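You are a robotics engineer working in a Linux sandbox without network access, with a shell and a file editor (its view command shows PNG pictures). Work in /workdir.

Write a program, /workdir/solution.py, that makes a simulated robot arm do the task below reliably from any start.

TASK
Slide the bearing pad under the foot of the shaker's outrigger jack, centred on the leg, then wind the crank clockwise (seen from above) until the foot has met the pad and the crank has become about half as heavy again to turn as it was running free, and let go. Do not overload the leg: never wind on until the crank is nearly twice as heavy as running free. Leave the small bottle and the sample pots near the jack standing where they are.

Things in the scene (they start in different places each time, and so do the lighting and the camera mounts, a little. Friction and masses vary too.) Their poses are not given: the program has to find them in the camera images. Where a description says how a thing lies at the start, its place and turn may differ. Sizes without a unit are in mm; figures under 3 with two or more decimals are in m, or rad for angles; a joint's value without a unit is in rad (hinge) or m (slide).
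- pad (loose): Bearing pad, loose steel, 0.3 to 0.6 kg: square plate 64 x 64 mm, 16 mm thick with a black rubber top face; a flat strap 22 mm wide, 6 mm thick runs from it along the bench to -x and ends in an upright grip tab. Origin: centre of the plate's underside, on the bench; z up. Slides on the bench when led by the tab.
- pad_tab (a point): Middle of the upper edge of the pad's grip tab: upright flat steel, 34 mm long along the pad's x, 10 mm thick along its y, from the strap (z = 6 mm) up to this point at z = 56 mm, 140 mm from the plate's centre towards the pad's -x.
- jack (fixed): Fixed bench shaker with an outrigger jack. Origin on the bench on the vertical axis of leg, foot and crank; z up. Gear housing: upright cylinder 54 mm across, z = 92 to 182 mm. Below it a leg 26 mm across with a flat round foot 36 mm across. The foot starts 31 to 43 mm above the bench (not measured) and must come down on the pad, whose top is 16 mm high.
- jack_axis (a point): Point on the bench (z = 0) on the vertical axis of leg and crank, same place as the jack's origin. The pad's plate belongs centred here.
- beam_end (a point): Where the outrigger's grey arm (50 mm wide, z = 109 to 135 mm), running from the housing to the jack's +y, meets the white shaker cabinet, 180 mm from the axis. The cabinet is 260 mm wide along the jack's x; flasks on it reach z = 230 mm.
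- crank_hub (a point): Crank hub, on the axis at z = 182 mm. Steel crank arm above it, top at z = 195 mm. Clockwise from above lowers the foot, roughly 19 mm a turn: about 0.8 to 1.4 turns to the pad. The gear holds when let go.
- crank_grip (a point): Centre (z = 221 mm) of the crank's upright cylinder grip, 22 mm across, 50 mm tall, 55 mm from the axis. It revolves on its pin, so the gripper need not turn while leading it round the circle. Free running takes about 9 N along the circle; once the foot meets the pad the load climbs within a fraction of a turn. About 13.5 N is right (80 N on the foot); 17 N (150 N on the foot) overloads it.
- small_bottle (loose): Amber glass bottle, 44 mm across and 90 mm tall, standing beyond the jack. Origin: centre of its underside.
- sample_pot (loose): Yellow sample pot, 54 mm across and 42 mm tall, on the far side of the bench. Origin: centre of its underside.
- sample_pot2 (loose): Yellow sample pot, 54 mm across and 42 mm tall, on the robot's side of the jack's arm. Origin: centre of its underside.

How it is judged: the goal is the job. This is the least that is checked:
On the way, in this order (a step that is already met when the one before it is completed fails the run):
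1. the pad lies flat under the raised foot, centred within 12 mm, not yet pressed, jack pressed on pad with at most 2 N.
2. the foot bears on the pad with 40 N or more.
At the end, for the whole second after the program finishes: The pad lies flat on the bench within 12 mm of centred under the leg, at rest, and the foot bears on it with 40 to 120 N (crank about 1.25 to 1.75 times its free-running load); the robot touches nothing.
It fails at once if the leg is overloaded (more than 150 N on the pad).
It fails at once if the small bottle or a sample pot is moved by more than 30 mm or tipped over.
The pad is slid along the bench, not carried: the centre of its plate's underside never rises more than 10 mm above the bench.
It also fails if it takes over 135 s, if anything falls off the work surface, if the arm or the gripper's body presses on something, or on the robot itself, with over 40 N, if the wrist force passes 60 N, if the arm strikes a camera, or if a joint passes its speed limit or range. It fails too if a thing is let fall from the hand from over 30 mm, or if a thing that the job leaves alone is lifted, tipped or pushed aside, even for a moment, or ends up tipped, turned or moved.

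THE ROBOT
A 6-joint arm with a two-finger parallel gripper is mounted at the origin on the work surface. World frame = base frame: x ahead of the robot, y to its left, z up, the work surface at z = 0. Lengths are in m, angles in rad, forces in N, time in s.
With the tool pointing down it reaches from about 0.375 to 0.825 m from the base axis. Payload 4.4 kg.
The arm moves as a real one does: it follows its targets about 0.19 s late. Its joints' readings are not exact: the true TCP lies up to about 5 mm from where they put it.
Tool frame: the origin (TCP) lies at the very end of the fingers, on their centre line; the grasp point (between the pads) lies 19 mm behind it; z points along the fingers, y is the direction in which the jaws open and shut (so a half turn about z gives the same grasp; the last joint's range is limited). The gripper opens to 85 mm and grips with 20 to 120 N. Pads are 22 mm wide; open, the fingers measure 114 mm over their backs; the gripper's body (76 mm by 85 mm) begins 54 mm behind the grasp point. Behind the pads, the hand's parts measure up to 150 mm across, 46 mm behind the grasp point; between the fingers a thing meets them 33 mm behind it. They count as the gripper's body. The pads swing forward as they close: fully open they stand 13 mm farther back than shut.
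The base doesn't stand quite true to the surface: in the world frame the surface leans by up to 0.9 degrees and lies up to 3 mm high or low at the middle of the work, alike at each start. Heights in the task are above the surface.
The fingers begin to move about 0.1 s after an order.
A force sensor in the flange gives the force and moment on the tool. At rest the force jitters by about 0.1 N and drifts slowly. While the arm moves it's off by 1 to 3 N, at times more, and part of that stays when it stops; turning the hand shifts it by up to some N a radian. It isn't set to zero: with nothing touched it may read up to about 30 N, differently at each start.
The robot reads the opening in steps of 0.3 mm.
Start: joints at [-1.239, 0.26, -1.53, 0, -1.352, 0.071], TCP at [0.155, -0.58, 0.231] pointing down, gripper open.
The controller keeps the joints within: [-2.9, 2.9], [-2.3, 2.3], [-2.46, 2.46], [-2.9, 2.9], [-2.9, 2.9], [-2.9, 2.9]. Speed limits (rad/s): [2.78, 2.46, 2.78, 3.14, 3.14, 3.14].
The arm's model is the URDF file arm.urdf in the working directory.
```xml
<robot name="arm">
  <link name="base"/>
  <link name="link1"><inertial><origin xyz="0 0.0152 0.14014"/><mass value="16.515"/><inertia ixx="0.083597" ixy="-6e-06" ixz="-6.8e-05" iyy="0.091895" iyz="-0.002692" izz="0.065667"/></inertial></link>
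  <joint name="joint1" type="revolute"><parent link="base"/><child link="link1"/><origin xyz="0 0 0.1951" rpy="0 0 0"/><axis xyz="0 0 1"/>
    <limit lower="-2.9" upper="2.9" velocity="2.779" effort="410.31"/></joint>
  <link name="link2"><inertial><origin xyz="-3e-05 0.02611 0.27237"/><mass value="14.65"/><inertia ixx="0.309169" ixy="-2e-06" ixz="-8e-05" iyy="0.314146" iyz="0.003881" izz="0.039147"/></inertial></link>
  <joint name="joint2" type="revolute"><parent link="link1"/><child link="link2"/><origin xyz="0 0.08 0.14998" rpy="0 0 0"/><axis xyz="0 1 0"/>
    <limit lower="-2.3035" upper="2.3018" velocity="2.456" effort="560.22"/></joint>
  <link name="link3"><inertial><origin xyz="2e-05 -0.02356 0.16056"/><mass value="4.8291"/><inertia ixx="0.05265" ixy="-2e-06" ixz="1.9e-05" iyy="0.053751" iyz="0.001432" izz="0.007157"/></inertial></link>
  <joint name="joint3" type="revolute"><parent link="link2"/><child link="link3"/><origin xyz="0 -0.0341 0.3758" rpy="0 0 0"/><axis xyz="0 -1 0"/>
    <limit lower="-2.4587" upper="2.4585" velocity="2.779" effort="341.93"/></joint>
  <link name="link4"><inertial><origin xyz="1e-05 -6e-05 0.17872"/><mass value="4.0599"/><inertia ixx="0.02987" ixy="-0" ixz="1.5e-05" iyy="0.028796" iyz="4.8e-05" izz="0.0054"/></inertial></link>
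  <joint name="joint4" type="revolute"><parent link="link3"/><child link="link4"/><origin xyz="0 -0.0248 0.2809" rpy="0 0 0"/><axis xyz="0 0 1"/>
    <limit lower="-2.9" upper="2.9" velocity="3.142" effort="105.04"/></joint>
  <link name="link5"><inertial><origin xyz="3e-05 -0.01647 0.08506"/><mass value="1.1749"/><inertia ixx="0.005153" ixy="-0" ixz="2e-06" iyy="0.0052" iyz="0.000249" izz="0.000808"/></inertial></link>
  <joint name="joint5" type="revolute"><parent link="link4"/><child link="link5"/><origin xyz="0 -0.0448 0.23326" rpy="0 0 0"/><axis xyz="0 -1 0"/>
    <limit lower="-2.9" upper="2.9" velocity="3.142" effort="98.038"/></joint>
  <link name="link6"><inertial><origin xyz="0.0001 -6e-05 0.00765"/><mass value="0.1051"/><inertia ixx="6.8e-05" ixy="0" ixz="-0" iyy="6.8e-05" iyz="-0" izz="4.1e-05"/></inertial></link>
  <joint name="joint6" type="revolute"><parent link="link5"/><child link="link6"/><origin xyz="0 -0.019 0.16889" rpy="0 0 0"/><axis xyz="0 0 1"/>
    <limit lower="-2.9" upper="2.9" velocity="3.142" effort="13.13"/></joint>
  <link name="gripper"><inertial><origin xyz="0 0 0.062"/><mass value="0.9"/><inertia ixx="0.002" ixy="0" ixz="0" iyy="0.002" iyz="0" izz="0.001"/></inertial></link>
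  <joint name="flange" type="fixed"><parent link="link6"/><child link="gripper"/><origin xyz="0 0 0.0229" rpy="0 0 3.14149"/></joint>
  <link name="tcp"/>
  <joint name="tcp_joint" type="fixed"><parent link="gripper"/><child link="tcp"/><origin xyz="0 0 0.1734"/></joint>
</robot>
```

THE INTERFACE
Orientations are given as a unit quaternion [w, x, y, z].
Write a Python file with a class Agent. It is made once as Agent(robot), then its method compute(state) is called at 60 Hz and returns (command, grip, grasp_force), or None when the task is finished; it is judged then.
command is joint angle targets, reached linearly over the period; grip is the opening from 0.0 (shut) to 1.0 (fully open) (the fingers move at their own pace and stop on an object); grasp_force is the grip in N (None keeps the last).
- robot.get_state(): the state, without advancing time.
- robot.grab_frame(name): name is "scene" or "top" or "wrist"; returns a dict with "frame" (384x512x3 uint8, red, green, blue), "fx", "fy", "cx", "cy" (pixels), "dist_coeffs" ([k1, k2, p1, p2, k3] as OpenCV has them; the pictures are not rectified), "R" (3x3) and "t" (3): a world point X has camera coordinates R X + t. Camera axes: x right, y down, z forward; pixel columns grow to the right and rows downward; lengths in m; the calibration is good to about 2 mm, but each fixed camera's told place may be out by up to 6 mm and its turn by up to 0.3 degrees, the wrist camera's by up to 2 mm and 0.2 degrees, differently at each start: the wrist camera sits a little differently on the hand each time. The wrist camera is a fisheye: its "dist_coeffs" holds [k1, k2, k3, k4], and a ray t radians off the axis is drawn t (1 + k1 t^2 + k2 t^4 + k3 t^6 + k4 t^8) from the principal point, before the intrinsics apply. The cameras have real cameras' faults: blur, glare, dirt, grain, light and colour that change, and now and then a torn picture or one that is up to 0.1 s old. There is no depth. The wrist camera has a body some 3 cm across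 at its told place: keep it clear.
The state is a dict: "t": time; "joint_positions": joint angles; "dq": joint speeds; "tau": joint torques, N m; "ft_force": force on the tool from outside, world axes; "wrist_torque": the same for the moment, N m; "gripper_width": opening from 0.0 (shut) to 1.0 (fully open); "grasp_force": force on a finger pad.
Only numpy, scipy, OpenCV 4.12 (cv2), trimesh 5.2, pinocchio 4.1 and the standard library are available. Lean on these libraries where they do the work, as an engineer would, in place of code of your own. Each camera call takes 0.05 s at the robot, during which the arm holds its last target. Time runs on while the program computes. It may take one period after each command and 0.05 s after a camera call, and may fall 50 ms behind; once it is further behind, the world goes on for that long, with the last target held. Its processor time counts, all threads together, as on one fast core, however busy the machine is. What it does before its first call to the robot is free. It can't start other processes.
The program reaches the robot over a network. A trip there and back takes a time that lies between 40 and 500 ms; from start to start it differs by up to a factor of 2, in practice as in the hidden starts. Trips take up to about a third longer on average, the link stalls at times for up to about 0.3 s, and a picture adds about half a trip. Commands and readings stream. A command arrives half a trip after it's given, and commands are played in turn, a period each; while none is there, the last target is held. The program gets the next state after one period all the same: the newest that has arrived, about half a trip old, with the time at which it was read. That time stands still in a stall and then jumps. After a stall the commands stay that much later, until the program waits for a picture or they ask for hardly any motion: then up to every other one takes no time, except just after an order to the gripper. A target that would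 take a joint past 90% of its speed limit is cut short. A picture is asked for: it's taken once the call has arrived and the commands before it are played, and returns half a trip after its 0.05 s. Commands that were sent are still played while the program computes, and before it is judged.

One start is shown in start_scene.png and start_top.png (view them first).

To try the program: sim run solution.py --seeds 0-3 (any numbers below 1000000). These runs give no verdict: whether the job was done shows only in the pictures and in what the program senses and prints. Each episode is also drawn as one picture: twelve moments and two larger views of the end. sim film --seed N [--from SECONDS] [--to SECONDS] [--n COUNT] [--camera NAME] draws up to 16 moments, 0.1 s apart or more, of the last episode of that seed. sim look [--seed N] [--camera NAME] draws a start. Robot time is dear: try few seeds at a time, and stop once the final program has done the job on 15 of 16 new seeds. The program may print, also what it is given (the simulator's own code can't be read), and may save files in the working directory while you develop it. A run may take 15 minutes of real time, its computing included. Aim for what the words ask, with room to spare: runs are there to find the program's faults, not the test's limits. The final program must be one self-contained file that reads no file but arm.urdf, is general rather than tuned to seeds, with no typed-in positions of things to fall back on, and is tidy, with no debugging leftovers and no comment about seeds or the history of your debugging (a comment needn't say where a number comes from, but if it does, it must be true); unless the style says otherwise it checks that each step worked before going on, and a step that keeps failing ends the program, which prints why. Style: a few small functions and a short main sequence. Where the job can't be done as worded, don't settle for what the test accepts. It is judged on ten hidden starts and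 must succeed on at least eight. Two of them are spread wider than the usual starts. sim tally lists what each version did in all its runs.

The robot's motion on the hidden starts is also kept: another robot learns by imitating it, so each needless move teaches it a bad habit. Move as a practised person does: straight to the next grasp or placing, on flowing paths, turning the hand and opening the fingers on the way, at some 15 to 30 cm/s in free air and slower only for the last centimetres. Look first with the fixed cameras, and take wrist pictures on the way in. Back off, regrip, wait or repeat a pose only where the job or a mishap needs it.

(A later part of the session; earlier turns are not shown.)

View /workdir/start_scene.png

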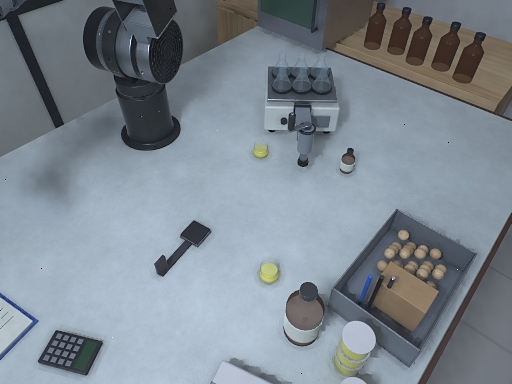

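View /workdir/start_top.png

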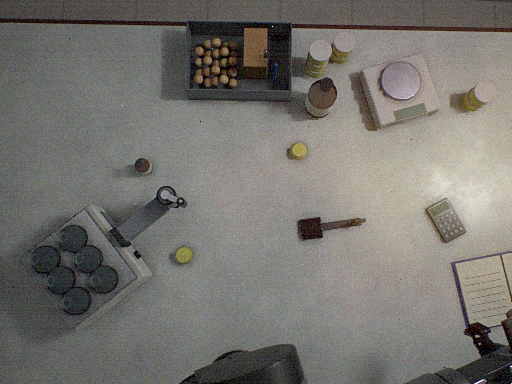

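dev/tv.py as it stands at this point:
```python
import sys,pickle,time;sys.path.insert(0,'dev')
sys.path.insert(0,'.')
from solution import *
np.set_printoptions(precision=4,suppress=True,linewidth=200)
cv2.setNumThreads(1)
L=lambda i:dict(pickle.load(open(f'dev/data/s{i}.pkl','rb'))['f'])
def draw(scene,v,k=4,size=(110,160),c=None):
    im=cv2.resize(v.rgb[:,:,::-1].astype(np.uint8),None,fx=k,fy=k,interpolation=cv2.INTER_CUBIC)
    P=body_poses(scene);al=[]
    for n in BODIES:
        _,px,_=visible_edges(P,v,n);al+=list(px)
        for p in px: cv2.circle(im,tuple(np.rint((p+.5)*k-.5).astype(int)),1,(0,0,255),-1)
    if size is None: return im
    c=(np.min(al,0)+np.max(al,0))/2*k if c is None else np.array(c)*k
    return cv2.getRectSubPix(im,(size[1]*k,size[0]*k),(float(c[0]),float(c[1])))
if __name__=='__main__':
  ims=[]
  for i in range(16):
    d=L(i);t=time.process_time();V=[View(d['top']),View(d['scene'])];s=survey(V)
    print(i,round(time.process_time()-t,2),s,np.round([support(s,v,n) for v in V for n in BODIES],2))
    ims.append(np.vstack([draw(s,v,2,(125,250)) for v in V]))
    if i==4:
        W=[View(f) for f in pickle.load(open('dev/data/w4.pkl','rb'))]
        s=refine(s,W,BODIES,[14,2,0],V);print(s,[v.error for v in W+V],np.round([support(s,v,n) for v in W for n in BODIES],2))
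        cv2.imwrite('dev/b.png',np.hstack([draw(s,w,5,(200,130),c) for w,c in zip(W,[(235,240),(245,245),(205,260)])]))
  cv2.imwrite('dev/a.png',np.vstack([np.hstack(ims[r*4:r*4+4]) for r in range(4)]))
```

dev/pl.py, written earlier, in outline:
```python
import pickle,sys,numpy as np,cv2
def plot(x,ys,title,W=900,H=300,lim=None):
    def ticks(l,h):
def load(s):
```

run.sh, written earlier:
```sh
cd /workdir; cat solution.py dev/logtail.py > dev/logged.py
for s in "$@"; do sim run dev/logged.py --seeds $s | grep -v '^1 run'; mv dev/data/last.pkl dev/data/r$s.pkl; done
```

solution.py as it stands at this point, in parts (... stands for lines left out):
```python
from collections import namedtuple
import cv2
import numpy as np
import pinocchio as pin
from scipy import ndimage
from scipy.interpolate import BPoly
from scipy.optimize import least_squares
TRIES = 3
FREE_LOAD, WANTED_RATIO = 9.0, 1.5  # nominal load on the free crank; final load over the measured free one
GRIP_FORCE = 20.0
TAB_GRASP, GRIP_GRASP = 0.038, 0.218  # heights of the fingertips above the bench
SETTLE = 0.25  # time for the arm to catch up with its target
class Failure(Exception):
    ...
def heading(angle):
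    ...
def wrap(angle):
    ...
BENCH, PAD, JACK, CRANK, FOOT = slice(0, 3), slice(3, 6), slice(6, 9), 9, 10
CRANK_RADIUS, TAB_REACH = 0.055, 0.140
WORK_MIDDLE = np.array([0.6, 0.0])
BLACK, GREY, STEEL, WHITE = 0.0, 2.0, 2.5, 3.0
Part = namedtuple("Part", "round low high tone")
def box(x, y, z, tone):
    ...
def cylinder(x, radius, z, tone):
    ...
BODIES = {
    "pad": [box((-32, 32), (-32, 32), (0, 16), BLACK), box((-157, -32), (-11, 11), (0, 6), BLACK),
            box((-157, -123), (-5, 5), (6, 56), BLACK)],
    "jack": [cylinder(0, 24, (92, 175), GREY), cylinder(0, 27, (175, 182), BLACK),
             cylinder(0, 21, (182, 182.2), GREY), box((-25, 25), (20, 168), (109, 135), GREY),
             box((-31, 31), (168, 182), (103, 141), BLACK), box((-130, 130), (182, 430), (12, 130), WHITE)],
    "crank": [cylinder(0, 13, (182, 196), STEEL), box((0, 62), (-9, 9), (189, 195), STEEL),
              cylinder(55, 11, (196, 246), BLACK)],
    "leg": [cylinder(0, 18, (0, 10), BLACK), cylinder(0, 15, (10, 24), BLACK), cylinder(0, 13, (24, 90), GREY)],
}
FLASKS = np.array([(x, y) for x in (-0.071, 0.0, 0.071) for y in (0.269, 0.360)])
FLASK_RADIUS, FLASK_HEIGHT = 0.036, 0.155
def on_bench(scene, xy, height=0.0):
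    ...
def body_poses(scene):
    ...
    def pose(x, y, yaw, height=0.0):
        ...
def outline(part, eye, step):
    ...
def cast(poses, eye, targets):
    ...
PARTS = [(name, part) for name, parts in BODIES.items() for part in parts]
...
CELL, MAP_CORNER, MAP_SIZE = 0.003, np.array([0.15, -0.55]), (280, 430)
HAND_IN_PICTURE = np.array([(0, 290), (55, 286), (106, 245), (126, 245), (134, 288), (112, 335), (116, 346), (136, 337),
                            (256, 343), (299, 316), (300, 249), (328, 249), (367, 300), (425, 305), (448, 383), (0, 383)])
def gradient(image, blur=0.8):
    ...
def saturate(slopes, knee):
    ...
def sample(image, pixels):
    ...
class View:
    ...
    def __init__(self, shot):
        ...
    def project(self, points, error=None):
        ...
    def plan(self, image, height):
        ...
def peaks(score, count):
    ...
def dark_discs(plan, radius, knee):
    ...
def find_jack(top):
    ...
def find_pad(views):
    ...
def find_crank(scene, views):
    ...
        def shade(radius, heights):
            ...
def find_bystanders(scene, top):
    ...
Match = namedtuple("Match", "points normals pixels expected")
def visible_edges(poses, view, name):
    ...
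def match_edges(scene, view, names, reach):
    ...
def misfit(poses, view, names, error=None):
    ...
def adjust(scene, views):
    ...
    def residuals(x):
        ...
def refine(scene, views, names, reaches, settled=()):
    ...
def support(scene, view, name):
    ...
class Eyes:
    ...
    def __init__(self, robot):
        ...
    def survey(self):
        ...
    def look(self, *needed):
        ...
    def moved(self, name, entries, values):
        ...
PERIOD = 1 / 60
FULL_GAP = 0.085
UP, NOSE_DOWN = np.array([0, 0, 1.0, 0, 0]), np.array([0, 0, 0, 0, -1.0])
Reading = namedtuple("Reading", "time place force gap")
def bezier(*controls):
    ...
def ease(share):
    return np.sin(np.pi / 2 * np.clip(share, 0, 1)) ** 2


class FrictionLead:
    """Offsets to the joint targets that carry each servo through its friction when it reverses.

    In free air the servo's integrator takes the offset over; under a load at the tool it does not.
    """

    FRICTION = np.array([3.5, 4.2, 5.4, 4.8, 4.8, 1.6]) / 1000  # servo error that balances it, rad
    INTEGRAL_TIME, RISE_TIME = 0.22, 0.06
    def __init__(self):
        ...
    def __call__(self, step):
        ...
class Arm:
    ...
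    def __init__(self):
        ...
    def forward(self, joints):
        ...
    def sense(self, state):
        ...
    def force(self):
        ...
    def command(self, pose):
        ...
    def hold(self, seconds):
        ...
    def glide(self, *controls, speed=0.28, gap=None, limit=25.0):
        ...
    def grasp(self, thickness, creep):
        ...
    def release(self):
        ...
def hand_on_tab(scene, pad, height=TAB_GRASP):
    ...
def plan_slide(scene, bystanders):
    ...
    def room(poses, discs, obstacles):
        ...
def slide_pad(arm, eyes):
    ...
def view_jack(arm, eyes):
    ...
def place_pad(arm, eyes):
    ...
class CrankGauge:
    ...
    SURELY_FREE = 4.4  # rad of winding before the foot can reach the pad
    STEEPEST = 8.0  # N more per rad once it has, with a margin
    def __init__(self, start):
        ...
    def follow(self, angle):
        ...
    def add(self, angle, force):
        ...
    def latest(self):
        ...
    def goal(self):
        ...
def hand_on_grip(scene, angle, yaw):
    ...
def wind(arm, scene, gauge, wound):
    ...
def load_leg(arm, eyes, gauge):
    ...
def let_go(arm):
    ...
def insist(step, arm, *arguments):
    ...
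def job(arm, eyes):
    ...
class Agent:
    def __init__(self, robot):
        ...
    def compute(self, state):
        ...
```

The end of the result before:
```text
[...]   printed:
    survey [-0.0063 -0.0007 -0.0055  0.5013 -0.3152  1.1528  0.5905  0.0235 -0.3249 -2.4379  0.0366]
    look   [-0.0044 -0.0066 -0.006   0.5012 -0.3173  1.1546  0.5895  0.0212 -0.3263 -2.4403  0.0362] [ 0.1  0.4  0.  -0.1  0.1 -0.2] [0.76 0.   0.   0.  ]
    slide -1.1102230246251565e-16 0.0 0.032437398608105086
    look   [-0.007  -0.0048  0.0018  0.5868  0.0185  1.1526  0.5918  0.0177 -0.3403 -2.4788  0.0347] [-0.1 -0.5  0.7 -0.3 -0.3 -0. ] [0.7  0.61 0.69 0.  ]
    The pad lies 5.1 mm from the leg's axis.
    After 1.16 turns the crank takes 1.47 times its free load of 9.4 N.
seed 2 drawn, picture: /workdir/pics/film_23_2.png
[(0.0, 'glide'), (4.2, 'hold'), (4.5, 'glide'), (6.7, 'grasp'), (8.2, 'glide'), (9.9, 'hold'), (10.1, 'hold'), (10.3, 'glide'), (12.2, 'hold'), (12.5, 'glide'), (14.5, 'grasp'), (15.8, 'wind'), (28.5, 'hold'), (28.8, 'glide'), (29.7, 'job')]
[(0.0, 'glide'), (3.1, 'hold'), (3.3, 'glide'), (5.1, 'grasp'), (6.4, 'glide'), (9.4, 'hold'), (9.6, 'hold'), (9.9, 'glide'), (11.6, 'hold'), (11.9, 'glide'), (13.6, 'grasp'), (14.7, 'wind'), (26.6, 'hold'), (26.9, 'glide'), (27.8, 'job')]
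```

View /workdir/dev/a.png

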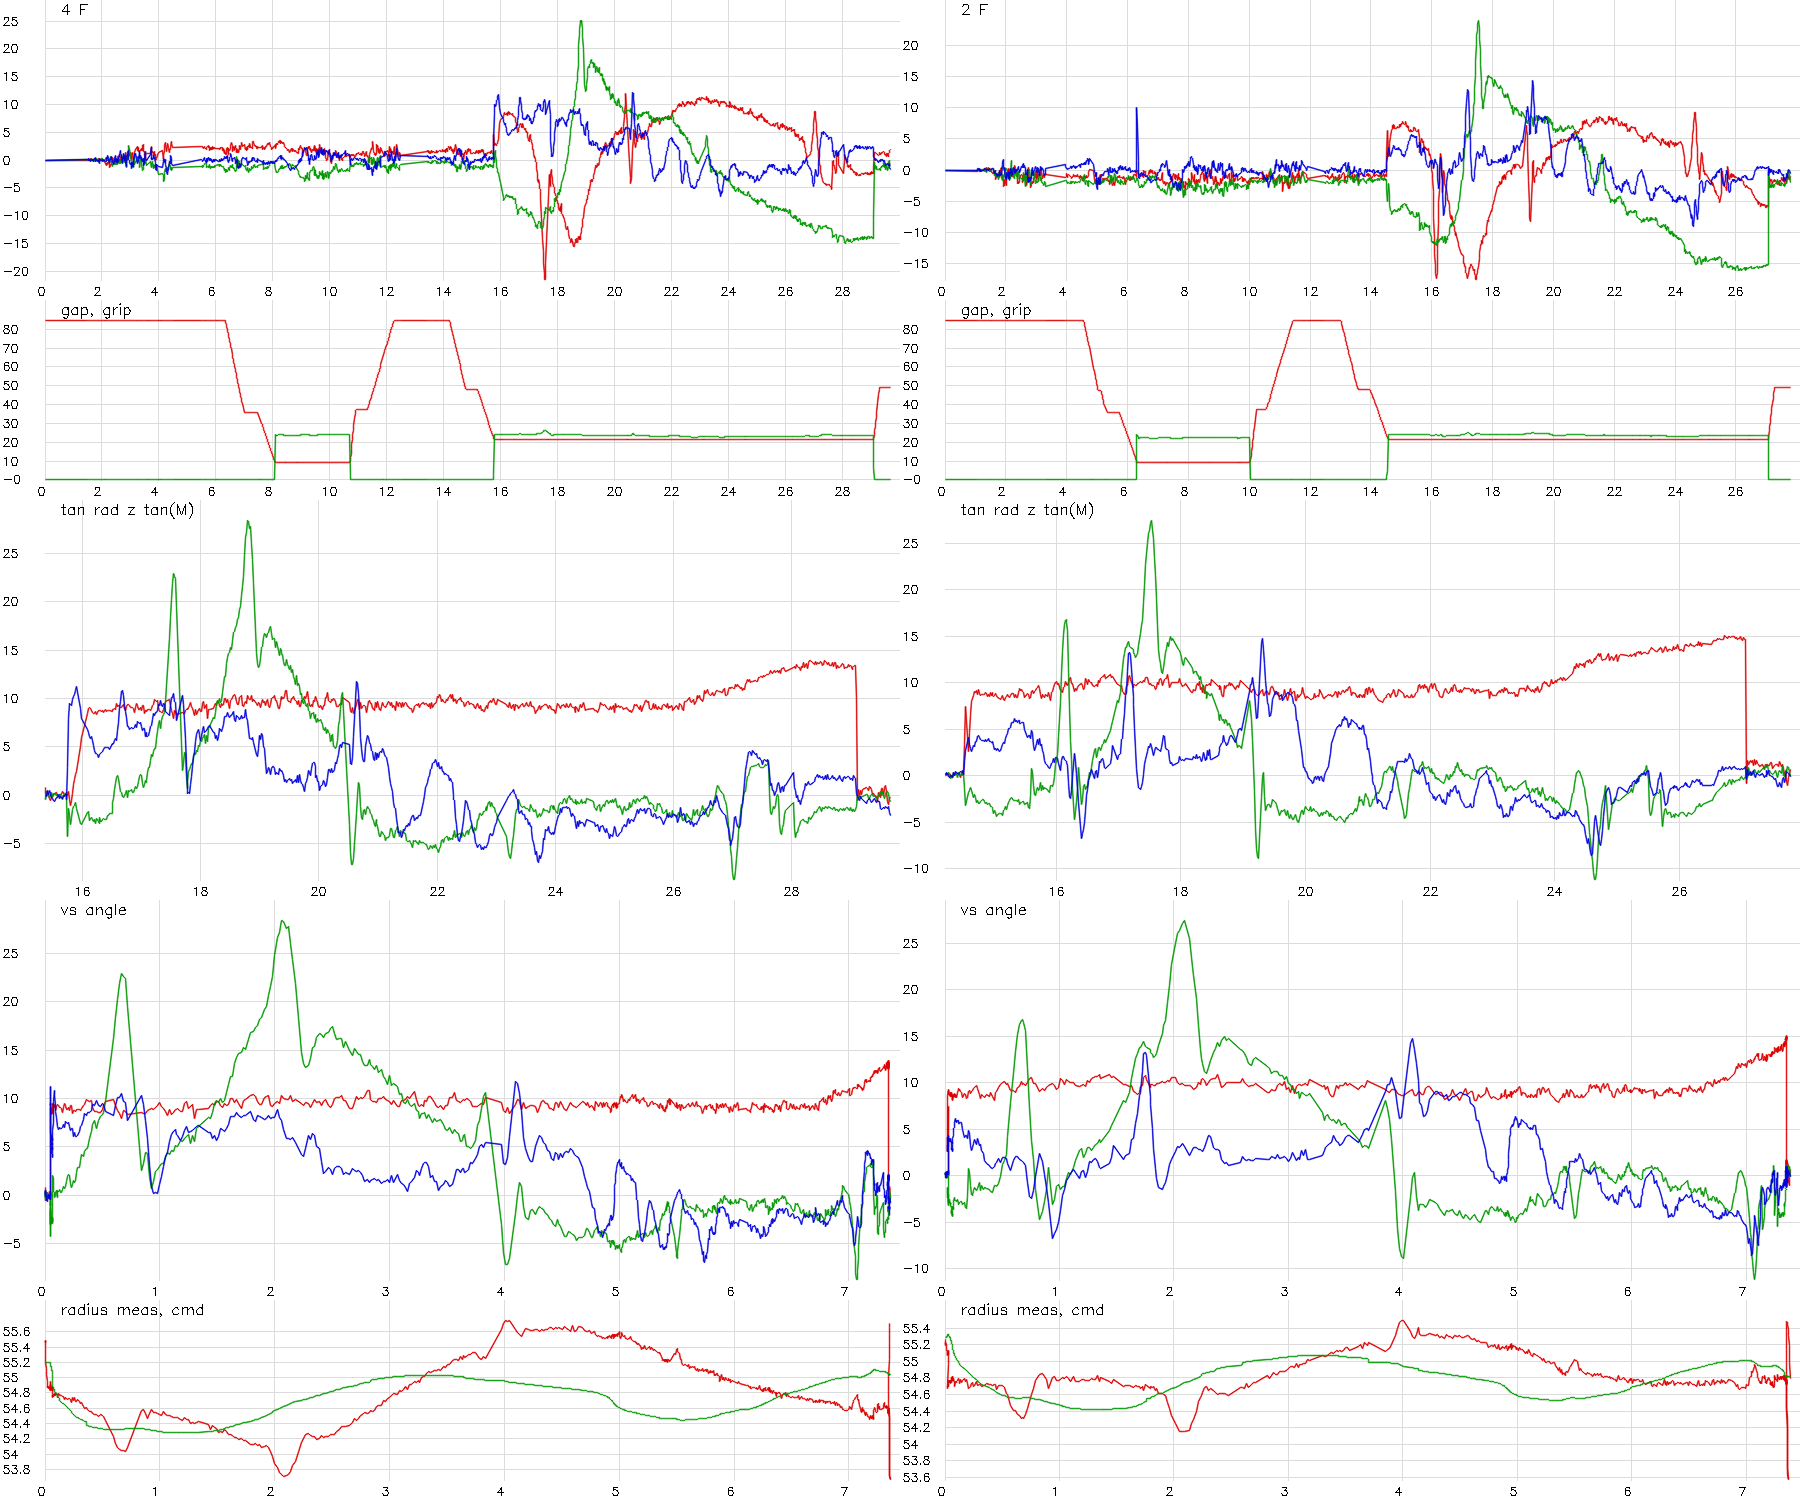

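```bash
cd /workdir; sed -i 's/RISE_TIME = 0.22, 0.06/RISE_TIME = 0.22, 0.03/' solution.py; bash dev/run.sh 0 11 13; python dev/pl.py 0 11 13 >/dev/null
cat > dev/ov.py <<'E'
from tv import *
import pl
class Fake:
    def __init__(s,f): s.f=list(f)
    def grab_frame(s,n): return s.f.pop(0)[1]
def replay(seed):
    d=pl.load(seed);e=Eyes(Fake(d['f']));e.survey();s0=e.scene.copy();e.look('pad');s1=e.scene.copy();m=[dict(v.matches) for v in e.views];im=draw(s1,e.views[-1],3,(220,150),(230,240))
    p=d['cmd'][[('view_jack' in x) for x in d['ph']].index(True)-1]
    e.moved('pad',PAD,[*(p[:2]-TAB_REACH*heading(p[3])),p[3]+np.pi]);e.look('jack','crank','pad')
    return e,(s0,s1,e.scene),np.vstack([im,draw(e.scene,e.views[-1],3,(330,150),(225,180))])
if __name__=='__main__': cv2.imwrite('dev/b.png',np.hstack([replay(s)[2] for s in sys.argv[1:]]))
E
python dev/ov.py 2 0 11 13
```

View /workdir/dev/a.png

View /workdir/dev/b.png

```text
seed 0: ran (27.12 s, 0.7 s of it while the program computed)
  peaks (forces smoothed over 0.04 s; joint_speed as a share of its limit): {'wrist_N': 45.58, 'joint_speed': 0.21}
  printed:
    survey [-0.0029 -0.0039 -0.0029  0.5344 -0.0602  2.1942  0.5596 -0.0471 -0.3762  2.9277  0.0346]
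    look   [-0.0042 -0.0083 -0.0148  0.5318 -0.0659  2.2012  0.557  -0.0535 -0.3696  2.9481  0.0357] [ 0.3  1.   0.   0.1 -0.1 -0. ] [0.61 0.   0.   0.78]
    slide -0.15000000000000002 0.0 0.06052117047331869
    look   [-0.0021 -0.0068 -0.0072  0.5549 -0.0517  2.0512  0.5577 -0.0539 -0.3813  2.9231  0.0339] [ 0.8 -0.1  0.4 -0.3 -0.6 -0.2] [0.78 0.79 0.45 0.  ]
    The pad lies 3.6 mm from the leg's axis.
    After 1.04 turns the crank takes 1.47 times its free load of 9.3 N.
seed 0 drawn, picture: /workdir/pics/film_24_0.png
seed 11: ran (32.82 s, 0.62 s of it while the program computed)
  peaks (forces smoothed over 0.04 s; joint_speed as a share of its limit): {'wrist_N': 28.28, 'joint_speed': 0.18}
  printed:
    survey [-0.0083 -0.0101 -0.0013  0.5169 -0.1326  1.9472  0.4114 -0.0032 -0.4229 -0.7177  0.0404]
    look   [-0.009  -0.0148 -0.0038  0.519  -0.1301  1.9452  0.4129 -0.0011 -0.4251 -0.7273  0.0402] [ 0.   0.3  0.2 -0.2  0.1  0.1] [0.82 0.   0.   0.  ]
    slide -1.1102230246251565e-16 0.0 0.0290856582028143
    look   [-0.0072 -0.0095 -0.0064  0.4125 -0.0066  1.9458  0.4167 -0.0066 -0.4301 -0.7131  0.0403] [ 0.3 -0.   0.4 -0.3 -0.2  0.1] [0.69 0.8  0.73 0.  ]
    The pad lies 4.2 mm from the leg's axis.
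    After 1.48 turns the crank takes 1.47 times its free load of 9.7 N.
seed 11 drawn, picture: /workdir/pics/film_25_11.png
seed 13: ran (38.92 s, 0.68 s of it while the program computed)
  peaks (forces smoothed over 0.04 s; joint_speed as a share of its limit): {'wrist_N': 22.82, 'joint_speed': 0.24}
  printed:
    survey [-0.0052 -0.0041  0.0001  0.6004 -0.1227  2.1068  0.613  -0.0022 -0.2427 -0.2602  0.0416]
    look   [-0.0041 -0.0015 -0.011   0.5955 -0.1285  2.107   0.6088 -0.0095 -0.2385 -0.2659  0.0434] [ 0.4  0.3  0.1  0.3 -0.  -0.1] [0.67 0.   0.   0.  ]
    slide -0.6000000000000001 0.44999999999999996 0.013519317005461374
    look   [-0.0018 -0.0085 -0.016   0.6047 -0.0125  1.5044  0.6105 -0.0129 -0.2491 -0.2901  0.042 ] [ 0.6  0.   0.6  0.  -0.3 -0.3] [0.78 0.54 0.45 0.  ]
    The pad lies 5.9 mm from the leg's axis.
    After 1.51 turns the crank takes 1.47 times its free load of 9.3 N.
seed 13 drawn, picture: /workdir/pics/film_26_13.png
```

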